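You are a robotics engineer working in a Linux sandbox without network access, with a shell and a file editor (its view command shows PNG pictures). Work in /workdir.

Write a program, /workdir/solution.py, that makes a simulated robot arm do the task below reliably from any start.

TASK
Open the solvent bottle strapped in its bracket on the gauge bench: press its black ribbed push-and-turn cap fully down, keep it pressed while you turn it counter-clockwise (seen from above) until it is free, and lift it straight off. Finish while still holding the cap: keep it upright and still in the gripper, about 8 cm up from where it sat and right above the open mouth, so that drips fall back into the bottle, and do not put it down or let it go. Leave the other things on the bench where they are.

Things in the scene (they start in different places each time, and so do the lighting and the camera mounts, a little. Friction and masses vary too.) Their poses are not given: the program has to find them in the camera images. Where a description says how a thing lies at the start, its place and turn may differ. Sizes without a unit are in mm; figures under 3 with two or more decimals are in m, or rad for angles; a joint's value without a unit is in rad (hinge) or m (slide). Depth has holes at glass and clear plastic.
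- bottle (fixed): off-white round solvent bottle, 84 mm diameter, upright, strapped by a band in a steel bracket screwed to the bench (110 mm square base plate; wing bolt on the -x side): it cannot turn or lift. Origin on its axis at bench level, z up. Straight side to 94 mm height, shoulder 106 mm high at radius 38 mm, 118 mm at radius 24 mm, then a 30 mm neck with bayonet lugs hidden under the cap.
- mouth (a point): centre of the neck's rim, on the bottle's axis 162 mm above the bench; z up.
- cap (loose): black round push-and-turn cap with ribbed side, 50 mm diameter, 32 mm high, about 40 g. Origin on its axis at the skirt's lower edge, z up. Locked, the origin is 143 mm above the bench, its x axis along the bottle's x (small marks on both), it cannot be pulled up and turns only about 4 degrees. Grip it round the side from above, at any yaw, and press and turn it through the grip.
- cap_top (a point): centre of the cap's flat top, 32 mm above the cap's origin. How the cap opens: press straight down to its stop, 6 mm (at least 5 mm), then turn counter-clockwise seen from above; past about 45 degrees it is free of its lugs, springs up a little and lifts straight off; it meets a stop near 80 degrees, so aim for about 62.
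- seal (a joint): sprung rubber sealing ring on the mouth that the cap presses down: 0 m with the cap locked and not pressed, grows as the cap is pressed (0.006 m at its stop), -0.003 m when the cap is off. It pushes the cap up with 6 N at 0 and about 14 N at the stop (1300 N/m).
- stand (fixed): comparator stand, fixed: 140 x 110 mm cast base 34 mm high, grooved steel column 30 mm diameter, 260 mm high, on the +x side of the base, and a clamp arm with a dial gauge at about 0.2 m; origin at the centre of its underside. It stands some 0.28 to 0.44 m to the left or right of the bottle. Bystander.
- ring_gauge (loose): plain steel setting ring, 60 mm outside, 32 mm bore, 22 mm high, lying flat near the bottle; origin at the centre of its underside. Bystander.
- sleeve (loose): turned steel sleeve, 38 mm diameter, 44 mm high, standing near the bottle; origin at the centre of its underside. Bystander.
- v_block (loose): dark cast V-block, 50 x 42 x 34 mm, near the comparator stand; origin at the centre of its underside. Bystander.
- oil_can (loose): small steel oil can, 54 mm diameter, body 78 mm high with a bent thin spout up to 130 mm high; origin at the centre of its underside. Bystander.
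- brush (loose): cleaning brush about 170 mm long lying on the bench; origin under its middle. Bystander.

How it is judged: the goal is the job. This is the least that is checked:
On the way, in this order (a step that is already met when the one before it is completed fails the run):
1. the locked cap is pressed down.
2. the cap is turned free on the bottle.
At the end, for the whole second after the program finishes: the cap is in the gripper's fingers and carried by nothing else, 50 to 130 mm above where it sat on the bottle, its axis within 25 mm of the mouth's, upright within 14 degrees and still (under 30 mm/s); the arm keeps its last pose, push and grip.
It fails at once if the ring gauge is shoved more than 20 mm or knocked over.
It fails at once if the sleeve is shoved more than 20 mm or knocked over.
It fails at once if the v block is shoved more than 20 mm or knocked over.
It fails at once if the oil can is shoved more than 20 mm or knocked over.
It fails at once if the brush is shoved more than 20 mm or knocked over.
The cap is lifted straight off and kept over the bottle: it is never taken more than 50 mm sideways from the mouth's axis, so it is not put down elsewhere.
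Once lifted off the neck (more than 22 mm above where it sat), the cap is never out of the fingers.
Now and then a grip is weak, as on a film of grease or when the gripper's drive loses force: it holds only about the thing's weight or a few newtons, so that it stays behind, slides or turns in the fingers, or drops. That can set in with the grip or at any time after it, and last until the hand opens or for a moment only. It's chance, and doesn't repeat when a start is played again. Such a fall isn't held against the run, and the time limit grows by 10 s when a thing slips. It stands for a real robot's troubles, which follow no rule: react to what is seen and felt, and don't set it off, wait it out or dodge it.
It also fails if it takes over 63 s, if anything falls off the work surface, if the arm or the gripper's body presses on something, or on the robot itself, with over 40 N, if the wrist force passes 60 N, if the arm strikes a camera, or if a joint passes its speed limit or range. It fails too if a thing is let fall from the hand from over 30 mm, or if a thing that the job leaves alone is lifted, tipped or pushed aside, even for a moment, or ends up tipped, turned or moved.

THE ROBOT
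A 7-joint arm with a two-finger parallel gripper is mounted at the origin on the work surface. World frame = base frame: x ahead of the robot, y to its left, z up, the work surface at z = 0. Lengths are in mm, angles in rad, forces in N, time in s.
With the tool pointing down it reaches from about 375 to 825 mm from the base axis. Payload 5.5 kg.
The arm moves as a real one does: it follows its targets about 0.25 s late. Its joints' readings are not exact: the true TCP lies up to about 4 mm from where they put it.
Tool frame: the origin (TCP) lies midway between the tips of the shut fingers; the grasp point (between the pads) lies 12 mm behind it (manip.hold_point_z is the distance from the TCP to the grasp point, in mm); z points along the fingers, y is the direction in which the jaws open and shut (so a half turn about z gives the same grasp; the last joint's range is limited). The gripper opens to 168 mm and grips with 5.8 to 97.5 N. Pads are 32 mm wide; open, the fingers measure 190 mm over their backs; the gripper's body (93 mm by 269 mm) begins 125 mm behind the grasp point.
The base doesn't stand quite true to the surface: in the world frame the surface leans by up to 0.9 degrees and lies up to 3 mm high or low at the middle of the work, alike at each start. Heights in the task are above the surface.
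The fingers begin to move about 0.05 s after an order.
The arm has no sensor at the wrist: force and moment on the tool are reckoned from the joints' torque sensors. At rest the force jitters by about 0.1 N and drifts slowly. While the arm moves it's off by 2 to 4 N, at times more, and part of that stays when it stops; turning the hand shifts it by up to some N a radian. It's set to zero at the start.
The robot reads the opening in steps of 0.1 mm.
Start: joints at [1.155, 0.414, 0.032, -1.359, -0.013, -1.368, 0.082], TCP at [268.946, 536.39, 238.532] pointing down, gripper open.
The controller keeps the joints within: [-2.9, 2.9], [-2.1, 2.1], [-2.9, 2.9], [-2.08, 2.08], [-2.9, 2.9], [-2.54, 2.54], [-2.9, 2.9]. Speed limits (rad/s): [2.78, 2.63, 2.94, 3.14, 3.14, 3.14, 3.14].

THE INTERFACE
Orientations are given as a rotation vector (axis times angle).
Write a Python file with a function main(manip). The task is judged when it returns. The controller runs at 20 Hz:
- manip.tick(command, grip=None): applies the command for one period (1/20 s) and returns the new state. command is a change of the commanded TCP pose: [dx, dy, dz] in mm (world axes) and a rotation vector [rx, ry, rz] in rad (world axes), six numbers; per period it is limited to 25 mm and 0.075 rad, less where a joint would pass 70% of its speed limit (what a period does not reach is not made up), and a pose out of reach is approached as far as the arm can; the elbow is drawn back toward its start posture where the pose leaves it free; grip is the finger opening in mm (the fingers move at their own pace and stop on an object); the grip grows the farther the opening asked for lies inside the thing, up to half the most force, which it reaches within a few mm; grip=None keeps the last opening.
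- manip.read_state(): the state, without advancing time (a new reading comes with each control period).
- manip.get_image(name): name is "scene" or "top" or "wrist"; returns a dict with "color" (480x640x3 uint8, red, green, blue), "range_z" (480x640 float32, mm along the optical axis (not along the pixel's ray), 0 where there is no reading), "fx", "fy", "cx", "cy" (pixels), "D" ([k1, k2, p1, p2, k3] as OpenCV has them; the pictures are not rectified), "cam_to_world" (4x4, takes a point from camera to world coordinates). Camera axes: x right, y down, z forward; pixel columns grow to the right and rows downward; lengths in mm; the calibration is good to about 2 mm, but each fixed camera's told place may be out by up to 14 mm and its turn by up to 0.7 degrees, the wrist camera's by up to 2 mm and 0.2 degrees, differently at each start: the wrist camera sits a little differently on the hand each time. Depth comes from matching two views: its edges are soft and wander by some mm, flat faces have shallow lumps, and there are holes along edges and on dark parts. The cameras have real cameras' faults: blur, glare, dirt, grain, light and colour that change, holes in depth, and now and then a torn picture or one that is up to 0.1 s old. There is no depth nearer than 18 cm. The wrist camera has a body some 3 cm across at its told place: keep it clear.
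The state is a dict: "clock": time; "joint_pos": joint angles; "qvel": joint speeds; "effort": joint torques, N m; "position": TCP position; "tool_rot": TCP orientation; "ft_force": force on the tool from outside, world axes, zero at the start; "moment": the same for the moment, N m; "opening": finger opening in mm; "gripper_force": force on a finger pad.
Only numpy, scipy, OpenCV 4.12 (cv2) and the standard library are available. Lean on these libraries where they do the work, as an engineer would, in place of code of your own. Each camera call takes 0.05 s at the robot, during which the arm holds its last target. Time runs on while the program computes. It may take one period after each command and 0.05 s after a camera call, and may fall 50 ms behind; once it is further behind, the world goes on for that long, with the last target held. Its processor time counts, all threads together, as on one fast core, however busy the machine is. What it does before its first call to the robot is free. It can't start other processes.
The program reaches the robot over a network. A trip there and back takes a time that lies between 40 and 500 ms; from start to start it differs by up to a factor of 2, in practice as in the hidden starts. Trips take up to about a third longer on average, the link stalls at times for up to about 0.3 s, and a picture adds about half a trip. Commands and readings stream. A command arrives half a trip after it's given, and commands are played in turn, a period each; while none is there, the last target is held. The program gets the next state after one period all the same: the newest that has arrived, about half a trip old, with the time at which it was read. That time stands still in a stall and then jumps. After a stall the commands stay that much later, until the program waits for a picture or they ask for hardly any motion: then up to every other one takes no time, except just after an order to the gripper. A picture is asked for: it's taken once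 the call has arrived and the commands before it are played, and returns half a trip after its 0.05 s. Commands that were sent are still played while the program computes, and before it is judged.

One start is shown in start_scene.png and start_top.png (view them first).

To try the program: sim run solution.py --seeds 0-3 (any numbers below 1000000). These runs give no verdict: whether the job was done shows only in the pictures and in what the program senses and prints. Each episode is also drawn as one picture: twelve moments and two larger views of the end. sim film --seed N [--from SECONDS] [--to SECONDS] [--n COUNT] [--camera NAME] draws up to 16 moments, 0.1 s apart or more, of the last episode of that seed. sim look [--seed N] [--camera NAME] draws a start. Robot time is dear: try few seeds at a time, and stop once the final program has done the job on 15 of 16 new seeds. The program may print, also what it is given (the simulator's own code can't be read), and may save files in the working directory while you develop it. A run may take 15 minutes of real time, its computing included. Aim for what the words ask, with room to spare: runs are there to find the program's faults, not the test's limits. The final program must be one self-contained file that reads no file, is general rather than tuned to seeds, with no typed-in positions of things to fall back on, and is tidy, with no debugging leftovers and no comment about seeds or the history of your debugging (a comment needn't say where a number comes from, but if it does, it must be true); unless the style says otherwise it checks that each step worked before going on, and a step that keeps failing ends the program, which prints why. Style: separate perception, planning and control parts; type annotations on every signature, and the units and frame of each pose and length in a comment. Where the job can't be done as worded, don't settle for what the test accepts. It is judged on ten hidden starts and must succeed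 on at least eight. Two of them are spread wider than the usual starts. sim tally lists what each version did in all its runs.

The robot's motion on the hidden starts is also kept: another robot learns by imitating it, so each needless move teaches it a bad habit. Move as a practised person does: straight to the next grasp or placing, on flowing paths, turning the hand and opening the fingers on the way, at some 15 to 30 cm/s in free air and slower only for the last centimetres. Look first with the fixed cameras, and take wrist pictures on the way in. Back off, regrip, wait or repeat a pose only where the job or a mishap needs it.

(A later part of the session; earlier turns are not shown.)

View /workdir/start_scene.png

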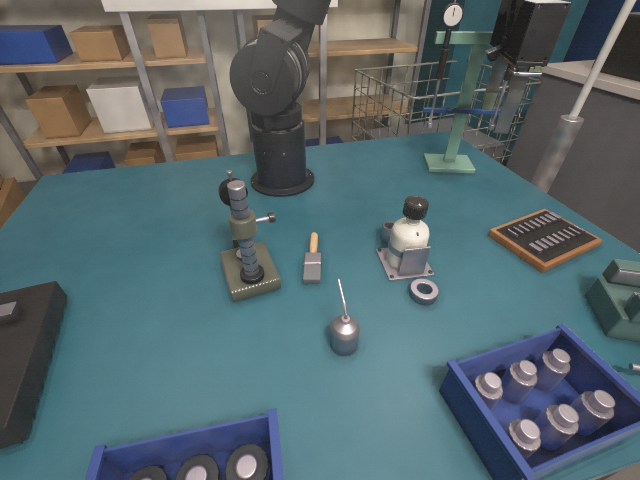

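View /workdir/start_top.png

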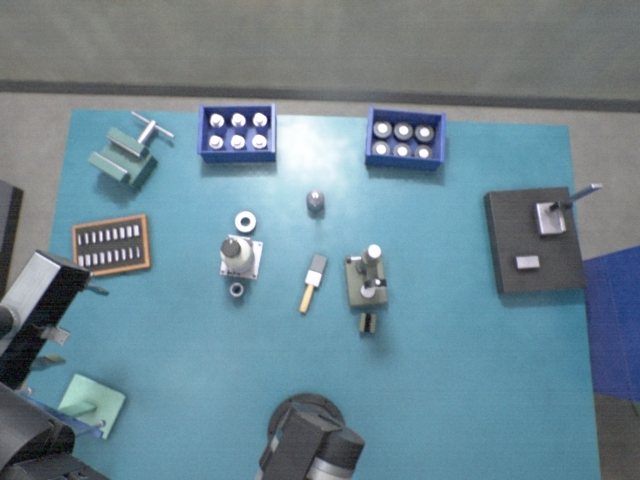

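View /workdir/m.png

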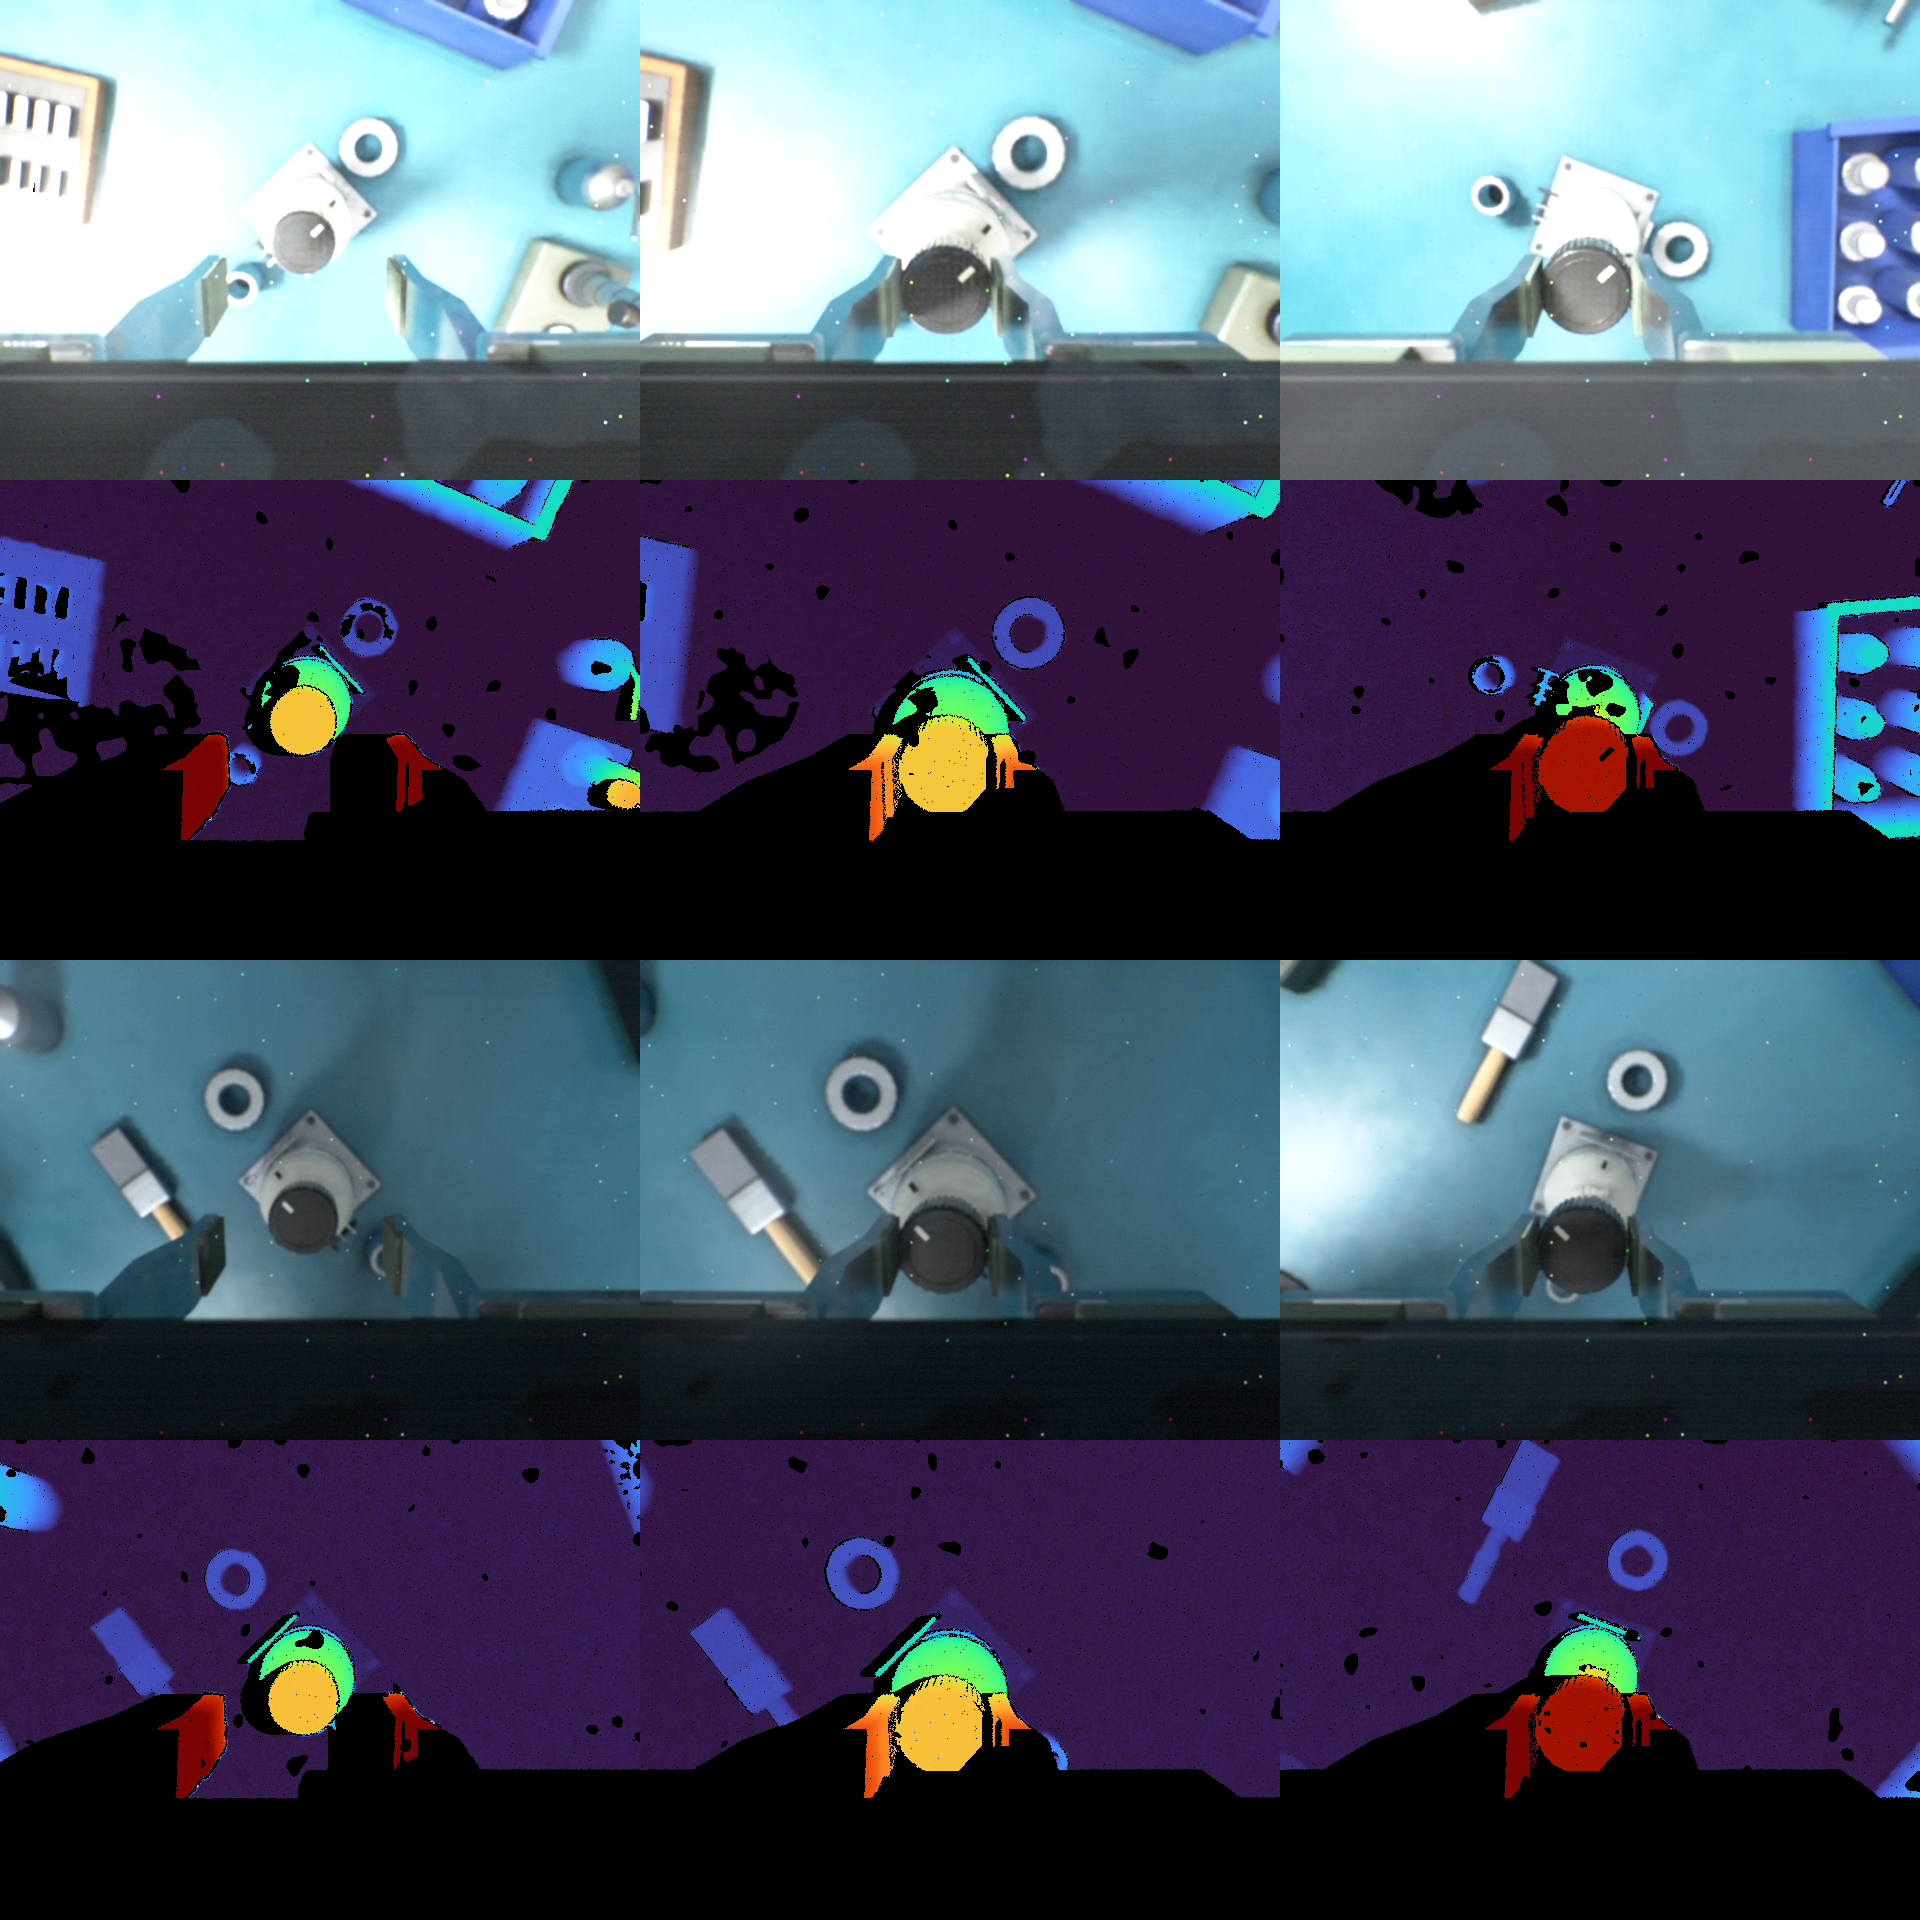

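```bash
cd /workdir; awk '/e_424/{f=1} f' o.txt | sed -n '22,150p'
```

```text
desc   7.17 [  0.16  -0.93 162.71] [  1.64  -4.6  213.78] -23.1 -23.1 [-8.04  1.84  0.88] [ 0.03  0.18 -0.31] 90.0 0.0
desc   7.27 [  0.06  -0.36 155.55] [  1.42  -4.12 205.63] -23.1 -23.1 [-7.97  0.74  1.86] [-0.06  0.13 -0.37] 90.0 0.0
desc   7.38 [  0.01  -0.04 151.54] [  0.95  -3.67 194.7 ] -23.1 -23.1 [-7.07  0.61  1.94] [-0.1   0.04 -0.34] 90.0 0.0
desc   7.45 [  0.   0. 151.] [  0.41  -3.31 187.1 ] -23.1 -23.0 [-8.44  2.11  1.16] [-0.    0.15 -0.32] 90.0 0.0
desc   7.58 [  0.   0. 151.] [  0.22  -2.63 175.29] -23.1 -23.0 [-7.74  1.2   1.95] [-0.08  0.06 -0.33] 90.0 0.0
desc   7.67 [  0.   0. 151.] [  0.12  -1.5  166.63] -23.1 -23.0 [-7.33  1.33  1.2 ] [-0.04  0.09 -0.3 ] 90.0 0.0
desc   7.78 [  0.   0. 151.] [ -0.09  -0.68 159.72] -23.1 -23.0 [-7.38  1.51  1.53] [-0.07  0.06 -0.3 ] 90.0 0.0
desc   7.88 [  0.   0. 151.] [ -0.14  -0.22 155.43] -23.1 -23.1 [-7.16  1.21  0.52] [-0.02  0.12 -0.3 ] 90.0 0.0
desc   7.96 [  0.   0. 151.] [  0.12   0.09 153.67] -23.1 -23.1 [-7.05  0.29  1.54] [-0.08  0.06 -0.35] 90.0 0.0
grip   8.59 [  0.   0. 151.] [  0.08   0.4  151.07] -23.1 -23.1 [-8.03  1.4   1.07] [-0.02  0.14 -0.33] 90.0 0.0
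grip   8.68 [  0.   0. 151.] [  0.17   0.3  151.38] -23.1 -23.1 [-8.3   1.42  0.88] [-0.02  0.16 -0.34] 90.0 0.0
grip   8.78 [  0.   0. 151.] [  0.19   0.29 151.49] -23.1 -23.1 [-8.32  1.8   0.77] [ 0.01  0.16 -0.33] 90.0 0.0
grip   8.88 [  0.   0. 151.] [  0.18   0.29 151.48] -23.1 -23.1 [-8.4   1.61  0.86] [-0.02  0.16 -0.34] 86.5 0.0
grip   8.95 [  0.   0. 151.] [  0.16   0.28 151.47] -23.1 -23.1 [-8.4   1.62  0.68] [-0.01  0.17 -0.34] 73.2 0.0
grip   9.07 [  0.   0. 151.] [ -0.38  -1.01 151.6 ] -23.1 -23.0 [-10.93  -4.32  -2.19] [-0.41  0.45 -0.33] 49.6 47.9
grip   9.16 [  0.   0. 151.] [ -0.44  -1.11 151.59] -23.1 -23.1 [-10.04  -7.79  -0.88] [-2.26  0.87 -0.35] 49.5 48.7
grip   9.25 [  0.   0. 151.] [ -0.43  -1.09 151.59] -23.1 -23.1 [-10.12  -6.93   0.14] [-2.17  0.92 -0.31] 49.5 48.7
grip   9.39 [  0.   0. 151.] [ -0.43  -1.09 151.59] -23.1 -23.1 [-10.53  -7.03  -0.31] [-2.24  0.95 -0.29] 49.5 48.7
grip   9.48 [  0.   0. 151.] [ -0.43  -1.08 151.59] -23.1 -23.1 [-10.47  -7.02  -0.32] [-2.23  0.94 -0.3 ] 49.5 48.7
grip   9.58 [  0.   0. 151.] [ -0.43  -1.08 151.59] -23.1 -23.1 [-10.56  -7.09  -0.49] [-2.22  0.94 -0.3 ] 49.5 48.7
grip   9.68 [  0.   0. 151.] [ -0.43  -1.07 151.59] -23.1 -23.1 [-10.37  -6.91  -0.43] [-2.23  0.94 -0.29] 49.5 48.7
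grip   9.78 [  0.   0. 151.] [ -0.43  -1.08 151.59] -23.1 -23.1 [-10.36  -7.04  -0.51] [-2.23  0.92 -0.3 ] 49.5 48.7
grip   9.88 [  0.   0. 151.] [ -0.44  -1.07 151.58] -23.1 -23.1 [-10.52  -6.89  -0.34] [-2.22  0.93 -0.29] 49.5 48.7
grip   9.99 [  0.   0. 151.] [ -0.43  -1.07 151.58] -23.1 -23.1 [-10.7   -7.07  -0.57] [-2.22  0.94 -0.3 ] 49.5 48.7
grip   10.07 [  0.   0. 151.] [ -0.43  -1.07 151.58] -23.1 -23.1 [-10.54  -6.91  -0.62] [-2.22  0.93 -0.29] 49.5 48.7
grip   10.17 [  0.   0. 151.] [ -0.43  -1.06 151.58] -23.1 -23.1 [-10.52  -6.99  -0.36] [-2.22  0.93 -0.3 ] 49.5 48.7
grip   10.28 [  0.   0. 151.] [ -0.43  -1.05 151.58] -23.1 -23.1 [-10.41  -7.03  -0.69] [-2.21  0.92 -0.29] 49.5 48.7
press  10.82 [  0.     0.   150.85] [ -0.43  -1.04 151.57] -23.1 -23.1 [-10.31  -7.07  -0.86] [-2.23  0.91 -0.29] 49.5 48.7
press  10.88 [  0.     0.   150.55] [ -0.43  -1.04 151.57] -23.1 -23.1 [-10.07  -7.13  -0.73] [-2.22  0.9  -0.28] 49.5 48.7
press  11.01 [  0.     0.   150.25] [ -0.44  -1.04 151.57] -23.1 -23.1 [-10.3   -7.01  -0.81] [-2.2   0.91 -0.28] 49.5 48.7
press  11.12 [  0.     0.   149.95] [ -0.44  -1.04 151.57] -23.1 -23.1 [-10.07  -6.94  -0.66] [-2.19  0.9  -0.29] 49.5 48.7
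press  11.23 [  0.     0.   149.65] [ -0.44  -1.04 151.56] -23.1 -23.1 [-10.04  -7.11   1.09] [-2.19  0.85 -0.3 ] 49.5 48.7
press  11.33 [  0.     0.   149.35] [ -0.42  -1.05 151.5 ] -23.1 -23.1 [-11.23  -6.09   5.55] [-1.99  1.2  -0.3 ] 49.5 48.7
press  11.43 [  0.     0.   149.05] [ -0.4   -1.05 151.43] -23.1 -23.1 [-11.93  -5.59   8.2 ] [-1.89  1.38 -0.29] 49.5 48.7
press  11.54 [  0.     0.   148.75] [ -0.38  -1.05 151.23] -23.1 -23.1 [-11.79  -5.47   8.64] [-1.87  1.4  -0.26] 49.5 48.7
press  11.62 [  0.     0.   148.45] [ -0.38  -1.05 151.03] -23.1 -23.1 [-11.99  -5.47   8.6 ] [-1.85  1.42 -0.26] 49.5 48.7
press  11.71 [  0.     0.   148.15] [ -0.39  -1.05 150.77] -23.1 -23.1 [-11.98  -5.75   8.83] [-1.84  1.45 -0.3 ] 49.5 48.8
press  11.82 [  0.     0.   147.85] [ -0.39  -1.05 150.44] -23.1 -23.1 [-12.41  -5.74   9.23] [-1.81  1.47 -0.3 ] 49.5 48.8
press  11.90 [  0.     0.   147.55] [ -0.38  -1.05 150.23] -23.1 -23.1 [-12.25  -5.74   9.59] [-1.8   1.48 -0.3 ] 49.5 48.8
press  12.03 [  0.     0.   147.25] [ -0.39  -1.05 149.85] -23.1 -23.1 [-12.04  -6.11  10.22] [-1.8   1.49 -0.31] 49.5 48.8
press  12.13 [  0.     0.   146.95] [ -0.39  -1.05 149.57] -23.1 -23.1 [-12.39  -5.93  10.7 ] [-1.8   1.49 -0.3 ] 49.5 48.8
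press  12.22 [  0.     0.   146.65] [ -0.39  -1.05 149.33] -23.1 -23.1 [-12.22  -5.47  10.96] [-1.77  1.5  -0.28] 49.5 48.8
press  12.33 [  0.     0.   146.35] [ -0.39  -1.05 149.03] -23.1 -23.1 [-12.55  -5.7   11.94] [-1.79  1.5  -0.3 ] 49.5 48.8
press  12.42 [  0.     0.   146.05] [ -0.39  -1.05 148.82] -23.1 -23.1 [-12.88  -5.6   12.39] [-1.78  1.51 -0.31] 49.5 48.8
press  12.51 [  0.     0.   145.75] [ -0.39  -1.05 148.58] -23.1 -23.1 [-13.04  -5.12  13.2 ] [-1.79  1.48 -0.28] 49.5 48.8
press  12.63 [  0.     0.   145.45] [ -0.39  -1.05 148.23] -23.1 -23.1 [-13.38  -4.52  14.11] [-1.78  1.5  -0.26] 49.5 48.8
press  12.74 [  0.     0.   145.15] [ -0.39  -1.05 147.93] -23.1 -23.1 [-13.66  -4.51  14.57] [-1.77  1.51 -0.26] 49.5 48.8
press  12.82 [  0.     0.   144.85] [ -0.39  -1.05 147.69] -23.1 -23.1 [-13.77  -4.33  14.24] [-1.73  1.55 -0.27] 49.5 48.8
press  12.94 [  0.     0.   144.55] [ -0.39  -1.05 147.36] -23.1 -23.1 [-13.46  -4.23  14.54] [-1.69  1.58 -0.23] 49.5 48.8
press  13.00 [  0.     0.   144.25] [ -0.39  -1.05 147.2 ] -23.1 -23.1 [-13.33  -4.96  14.63] [-1.71  1.59 -0.27] 49.5 48.8
press  13.14 [  0.     0.   143.95] [ -0.39  -1.05 146.81] -23.1 -23.1 [-13.62  -4.72  15.29] [-1.68  1.62 -0.28] 49.5 48.8
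press  13.24 [  0.     0.   143.65] [ -0.39  -1.06 146.53] -23.1 -23.1 [-13.77  -4.56  15.65] [-1.66  1.64 -0.27] 49.5 48.8
press  13.32 [  0.     0.   143.35] [ -0.39  -1.05 146.33] -23.1 -23.1 [-13.71  -4.09  15.99] [-1.65  1.65 -0.24] 49.5 48.8
press  13.43 [  0.     0.   143.05] [ -0.39  -1.06 146.04] -23.1 -23.1 [-13.41  -4.39  16.42] [-1.64  1.67 -0.25] 49.5 48.8
press  13.51 [  0.     0.   142.75] [ -0.39  -1.06 145.82] -23.1 -23.1 [-13.57  -3.86  17.3 ] [-1.64  1.66 -0.21] 49.5 48.8
press  13.63 [  0.     0.   142.45] [ -0.39  -1.06 145.56] -23.1 -23.1 [-14.38  -3.47  22.36] [-1.36  1.91 -0.24] 49.5 48.8
held   13.71 [  0.     0.   142.45] [ -0.38  -1.07 145.49] -23.1 -23.1 [-15.07  -2.46  26.17] [-1.17  2.13 -0.21] 49.5 48.8
held   13.83 [  0.     0.   142.45] [ -0.37  -1.07 145.34] -23.1 -23.1 [-16.1   -1.18  33.31] [-0.8   2.49 -0.2 ] 49.5 48.8
held   13.94 [  0.     0.   142.45] [ -0.35  -1.08 145.28] -23.1 -23.1 [-17.37  -0.33  36.74] [-0.59  2.79 -0.22] 49.5 48.8
held   14.04 [  0.     0.   142.45] [ -0.35  -1.09 145.21] -23.1 -23.1 [-18.02   0.34  41.09] [-0.44  2.98 -0.21] 49.5 48.9
held   14.13 [  0.     0.   142.45] [ -0.34  -1.09 145.17] -23.1 -23.1 [-18.75   0.89  43.43] [-0.33  3.12 -0.22] 49.5 48.9
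held   14.18 [  0.     0.   142.45] [ -0.34  -1.09 145.15] -23.1 -23.1 [-18.59   0.87  44.33] [-0.3   3.17 -0.21] 49.5 48.9
held   14.33 [  0.     0.   142.45] [ -0.34  -1.09 145.13] -23.1 -23.1 [-19.08   1.01  45.38] [-0.24  3.25 -0.22] 49.5 48.9
held   14.43 [  0.     0.   142.45] [ -0.33  -1.09 145.13] -23.1 -23.1 [-19.23   1.25  45.46] [-0.22  3.27 -0.22] 49.5 48.9
held   14.53 [  0.     0.   142.45] [ -0.33  -1.1  145.13] -23.1 -23.1 [-19.33   1.24  45.73] [-0.21  3.28 -0.22] 49.5 48.9
held   14.62 [  0.     0.   142.45] [ -0.34  -1.09 145.13] -23.1 -23.1 [-19.35   1.38  45.77] [-0.21  3.29 -0.22] 49.5 48.9
turn   14.74 [  0.     0.   142.45] [ -0.34  -1.09 145.13] -22.6 -23.1 [-19.41   1.28  45.93] [-0.21  3.28 -0.22] 49.5 48.9
turn   14.81 [  0.     0.   142.45] [ -0.33  -1.09 145.13] -21.3 -23.1 [-19.24   1.29  45.68] [-0.21  3.29 -0.22] 49.5 48.9
turn   14.93 [  0.     0.   142.45] [ -0.34  -1.09 145.13] -19.2 -23.1 [-19.41   1.49  45.82] [-0.22  3.29 -0.21] 49.5 48.9
turn   15.03 [  0.     0.   142.45] [ -0.34  -1.09 145.12] -16.4 -23.1 [-19.33   1.38  45.87] [-0.2   3.29 -0.22] 49.5 48.9
turn   15.13 [  0.     0.   142.45] [ -0.34  -1.09 145.12] -13.1 -23.1 [-19.31   1.27  45.98] [-0.19  3.27 -0.26] 49.5 48.9
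turn   15.24 [  0.     0.   142.45] [ -0.34  -1.07 145.1 ] -9.2 -22.5 [-18.97   1.57  44.73] [-0.09  3.32 -0.46] 49.5 48.9
turn   15.34 [  0.     0.   142.45] [ -0.23  -1.08 145.1 ] -5.0 -21.3 [-19.03   0.45  45.02] [-0.17  3.07 -0.6 ] 49.5 48.9
turn   15.42 [  0.     0.   142.45] [ -0.03  -1.09 145.11] -0.5 -19.9 [-17.39   0.37  44.92] [-0.18  2.85 -0.43] 49.5 48.9
turn   15.48 [  0.     0.   142.45] [  0.11  -1.08 145.12] 4.1 -18.4 [-16.4   -0.32  43.67] [-0.22  2.43 -0.44] 49.5 48.9
turn   15.64 [  0.     0.   142.45] [  0.46  -1.05 145.13] 8.9 -13.8 [-16.04  -1.02  41.64] [-0.23  2.44 -0.48] 49.5 48.9
turn   15.72 [  0.     0.   142.45] [  0.52  -1.08 145.14] 13.7 -10.8 [-15.77  -0.62  41.99] [-0.31  2.37 -0.41] 49.5 48.9
turn   15.84 [  0.     0.   142.45] [  0.65  -1.12 145.14] 18.4 -6.2 [-14.67  -1.76  40.78] [-0.3   2.23 -0.43] 49.5 48.8
turn   15.93 [  0.     0.   142.45] [  0.68  -1.05 145.13] 22.9 -2.7 [-14.38   0.34  41.7 ] [-0.07  2.15 -0.31] 49.5 48.8
turn   16.02 [  0.     0.   142.45] [  0.65  -0.92 145.12] 27.1 1.4 [-14.67  -0.31  43.2 ] [ 0.08  2.24 -0.41] 49.5 48.8
turn   16.13 [  0.     0.   142.45] [  0.52  -0.84 145.1 ] 30.9 6.8 [-14.61  -0.36  42.28] [ 0.26  2.68 -0.49] 49.5 48.8
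turn   16.23 [  0.     0.   142.45] [  0.41  -0.83 145.08] 34.3 11.5 [-14.68   0.36  43.65] [ 0.28  2.76 -0.31] 49.5 48.8
turn   16.33 [  0.     0.   142.45] [  0.34  -0.79 145.07] 37.0 16.2 [-14.22  -0.36  43.81] [ 0.38  2.93 -0.38] 49.5 48.8
turn   16.44 [  0.     0.   142.45] [  0.27  -0.72 145.06] 39.1 21.0 [-14.91   1.95  44.84] [ 0.63  3.14 -0.34] 49.5 48.8
turn   16.52 [  0.     0.   142.45] [  0.23  -0.68 145.05] 40.5 24.2 [-15.26   1.97  45.97] [ 0.73  3.22 -0.29] 49.5 48.8
turn   16.64 [  0.     0.   142.45] [  0.15  -0.63 145.03] 40.9 29.0 [-15.14   2.49  46.2 ] [ 0.86  3.51 -0.35] 49.5 48.8
turned 16.73 [  0.     0.   142.45] [  0.1   -0.64 145.03] 40.9 32.2 [-15.1    1.92  46.54] [ 0.83  3.59 -0.27] 49.5 48.8
turned 16.82 [  0.     0.   142.45] [  0.07  -0.65 145.02] 40.9 34.9 [-15.66   2.39  46.18] [ 0.89  3.72 -0.31] 49.5 48.9
turned 16.89 [  0.     0.   142.45] [  0.06  -0.68 145.02] 40.9 36.5 [-14.88   0.93  45.97] [ 0.61  3.76 -0.19] 49.5 48.9
turned 17.04 [  0.     0.   142.45] [  0.04  -0.72 145.02] 40.9 39.0 [-15.06   0.78  46.83] [ 0.54  3.75 -0.19] 49.5 48.8
turned 17.14 [  0.     0.   142.45] [  0.04  -0.73 145.02] 40.9 39.9 [-15.27   0.31  46.34] [0.19 3.75 0.  ] 49.5 48.9
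turned 17.24 [  0.     0.   142.45] [  0.04  -0.72 145.02] 40.9 40.4 [-15.35   1.5   46.56] [ 0.41  3.88 -0.14] 49.5 48.8
turned 17.32 [  0.     0.   142.45] [  0.01  -0.77 145.04] 40.9 40.6 [-12.25   4.31  45.01] [ 1.25  3.07 -0.23] 49.5 48.8
turned 17.44 [  0.     0.   142.45] [ -0.05  -0.81 145.11] 40.9 40.7 [-6.43  6.05 39.68] [ 1.75  1.56 -0.28] 49.5 48.8
rise   18.02 [  0.     0.   143.25] [ -0.09  -0.88 145.29] 40.9 40.9 [-3.41  3.75 31.7 ] [0.99 0.65 0.03] 49.5 48.8
rise   18.12 [  0.     0.   144.05] [ -0.09  -0.88 145.3 ] 40.9 40.9 [-3.18  3.6  31.59] [0.99 0.65 0.03] 49.5 48.8
rise   18.22 [  0.     0.   144.85] [ -0.09  -0.89 145.3 ] 40.9 40.9 [-3.2   3.63 31.53] [0.97 0.62 0.02] 49.5 48.8
rise   18.31 [  0.     0.   145.65] [ -0.08  -0.88 145.31] 40.9 40.9 [-3.41  3.34 30.96] [0.97 0.67 0.01] 49.5 48.8
rise   18.42 [  0.     0.   146.45] [ -0.07  -0.89 145.37] 40.9 40.9 [-4.65  3.46 26.76] [0.95 0.89 0.03] 49.5 48.8
rise   18.52 [  0.     0.   147.25] [ -0.04  -0.9  145.51] 40.9 40.9 [-5.89  3.34 19.92] [0.9  1.19 0.04] 49.5 48.8
rise   18.61 [  0.     0.   148.05] [ -0.03  -0.91 145.63] 40.9 40.9 [-6.75  3.1  13.67] [0.83 1.49 0.01] 49.5 48.7
rise   18.68 [  0.     0.   148.85] [ -0.    -0.93 145.76] 40.9 40.9 [-7.78  2.94 11.12] [ 0.86  1.81 -0.02] 49.5 48.7
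rise   18.82 [  0.     0.   149.65] [ -0.01  -0.92 146.52] 40.9 40.9 [-6.51  2.22  9.48] [ 0.71  1.54 -0.04] 49.5 48.7
rise   18.87 [  0.     0.   150.45] [ -0.01  -0.92 146.83] 40.9 40.9 [-6.16  1.77  9.36] [ 0.69  1.47 -0.06] 49.5 48.7
rise   19.01 [  0.     0.   151.25] [ -0.02  -0.92 147.68] 40.9 40.9 [-5.65  0.7   8.31] [ 0.59  1.33 -0.13] 49.5 48.7
rise   19.12 [  0.     0.   152.05] [ -0.02  -0.91 148.34] 40.9 40.9 [-5.5   0.8   6.96] [ 0.55  1.25 -0.11] 49.5 48.7
rise   19.22 [  0.     0.   152.85] [ -0.03  -0.91 148.94] 40.9 40.9 [-4.97  0.69  6.44] [ 0.51  1.14 -0.1 ] 49.5 48.7
rise   19.31 [  0.     0.   153.65] [ -0.03  -0.9  149.48] 40.9 40.9 [-3.89  0.87  5.36] [ 0.45  1.07 -0.09] 49.5 48.7
rise   19.43 [  0.     0.   154.45] [ -0.03  -0.9  150.17] 40.9 40.9 [-3.55  0.63  4.23] [ 0.39  0.97 -0.11] 49.5 48.7
rise   19.48 [  0.     0.   155.25] [ -0.04  -0.89 150.51] 40.9 40.9 [-3.4  -0.12  3.89] [ 0.36  0.9  -0.15] 49.5 48.7
rise   19.59 [  0.     0.   156.05] [ -0.05  -0.91 151.14] 40.9 40.9 [-3.58 -0.07  3.15] [ 0.28  0.8  -0.09] 49.5 48.7
rise   19.72 [  0.     0.   156.85] [ -0.07  -0.85 152.44] 40.9 40.9 [-4.42 -1.54  1.6 ] [-0.28  0.77 -0.01] 49.5 48.7
rise   19.82 [  0.     0.   157.65] [ -0.08  -0.82 153.61] 40.9 40.9 [-4.24 -3.27  0.08] [-0.64  0.85 -0.04] 49.5 48.7
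rise   19.92 [  0.     0.   158.45] [ -0.17  -0.65 154.46] 40.9 40.9 [-4.71 -4.76 -0.56] [-1.03  1.05 -0.03] 49.5 48.7
lift   20.02 [  0.     0.   159.88] [ -0.38  -0.16 155.15] 40.9 40.9 [-5.72 -5.55 -3.53] [-1.35  1.24 -0.03] 49.5 48.7
lift   20.08 [  0.     0.   163.82] [ -0.41  -0.16 155.48] 40.9 40.9 [-5.84 -5.24 -3.49] [-1.18  1.19 -0.03] 49.5 48.7
lift   20.19 [  0.     0.   169.79] [ -0.42  -0.12 156.1 ] 40.9 40.9 [-5.36 -5.27 -3.41] [-1.31  1.12  0.  ] 49.5 48.7
lift   20.32 [  0.     0.   177.26] [ -0.43  -0.11 156.81] 40.9 40.9 [-5.06 -5.27 -4.24] [-1.34  1.11 -0.  ] 49.5 48.7
lift   20.42 [  0.     0.   185.74] [ -0.46  -0.09 157.56] 40.9 40.9 [-4.01 -4.81 -4.42] [-1.34  0.96  0.01] 49.5 48.7
lift   20.52 [  0.     0.   194.72] [ -0.48  -0.04 159.58] 40.9 40.9 [-3.15 -5.15 -2.75] [-1.3   0.67 -0.01] 49.5 48.7
lift   20.60 [  0.     0.   203.71] [ -0.44   0.03 162.24] 40.9 40.9 [-4.09 -6.15 -2.99] [-1.41  0.66 -0.04] 49.5 48.7
lift   20.71 [  0.     0.   212.19] [ -0.02   0.29 167.97] 40.9 40.9 [-2.6  -0.38 -1.21] [-0.03  0.07  0.06] 49.5 48.7
lift   20.80 [  0.     0.   219.66] [ -0.06   0.96 174.12] 40.9 41.0 [-2.93 -1.92 -2.85] [-0.24  0.58 -0.06] 49.5 48.7
lift   20.91 [  0.     0.   225.63] [  0.86   1.14 182.9 ] 40.9 41.0 [-2.46  0.23 -2.11] [-0.05  0.16  0.11] 49.5 48.7
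lift   21.01 [  0.     0.   229.57] [  1.11   1.39 191.57] 40.9 41.0 [-1.23  0.01 -1.89] [-0.07  0.14  0.03] 49.5 48.7
lift   21.12 [  0.   0. 231.] [  0.97   1.21 201.62] 40.9 40.9 [-1.87 -0.67 -2.09] [-0.1   0.19  0.  ] 49.5 48.7
end    21.19 [  0.   0. 231.] [  0.83   0.85 207.18] 40.9 40.9 [-0.57 -0.15 -1.98] [-0.07  0.13 -0.01] 49.5 48.7
end    21.32 [  0.   0. 231.] [  0.63   0.41 217.19] 40.9 40.9 [-1.54 -0.7  -1.14] [-0.05  0.11 -0.  ] 49.5 48.7
end    21.42 [  0.   0. 231.] [  0.52   0.21 222.72] 40.9 40.9 [-1.44 -0.01 -1.07] [-0.04  0.13  0.04] 49.5 48.7
```

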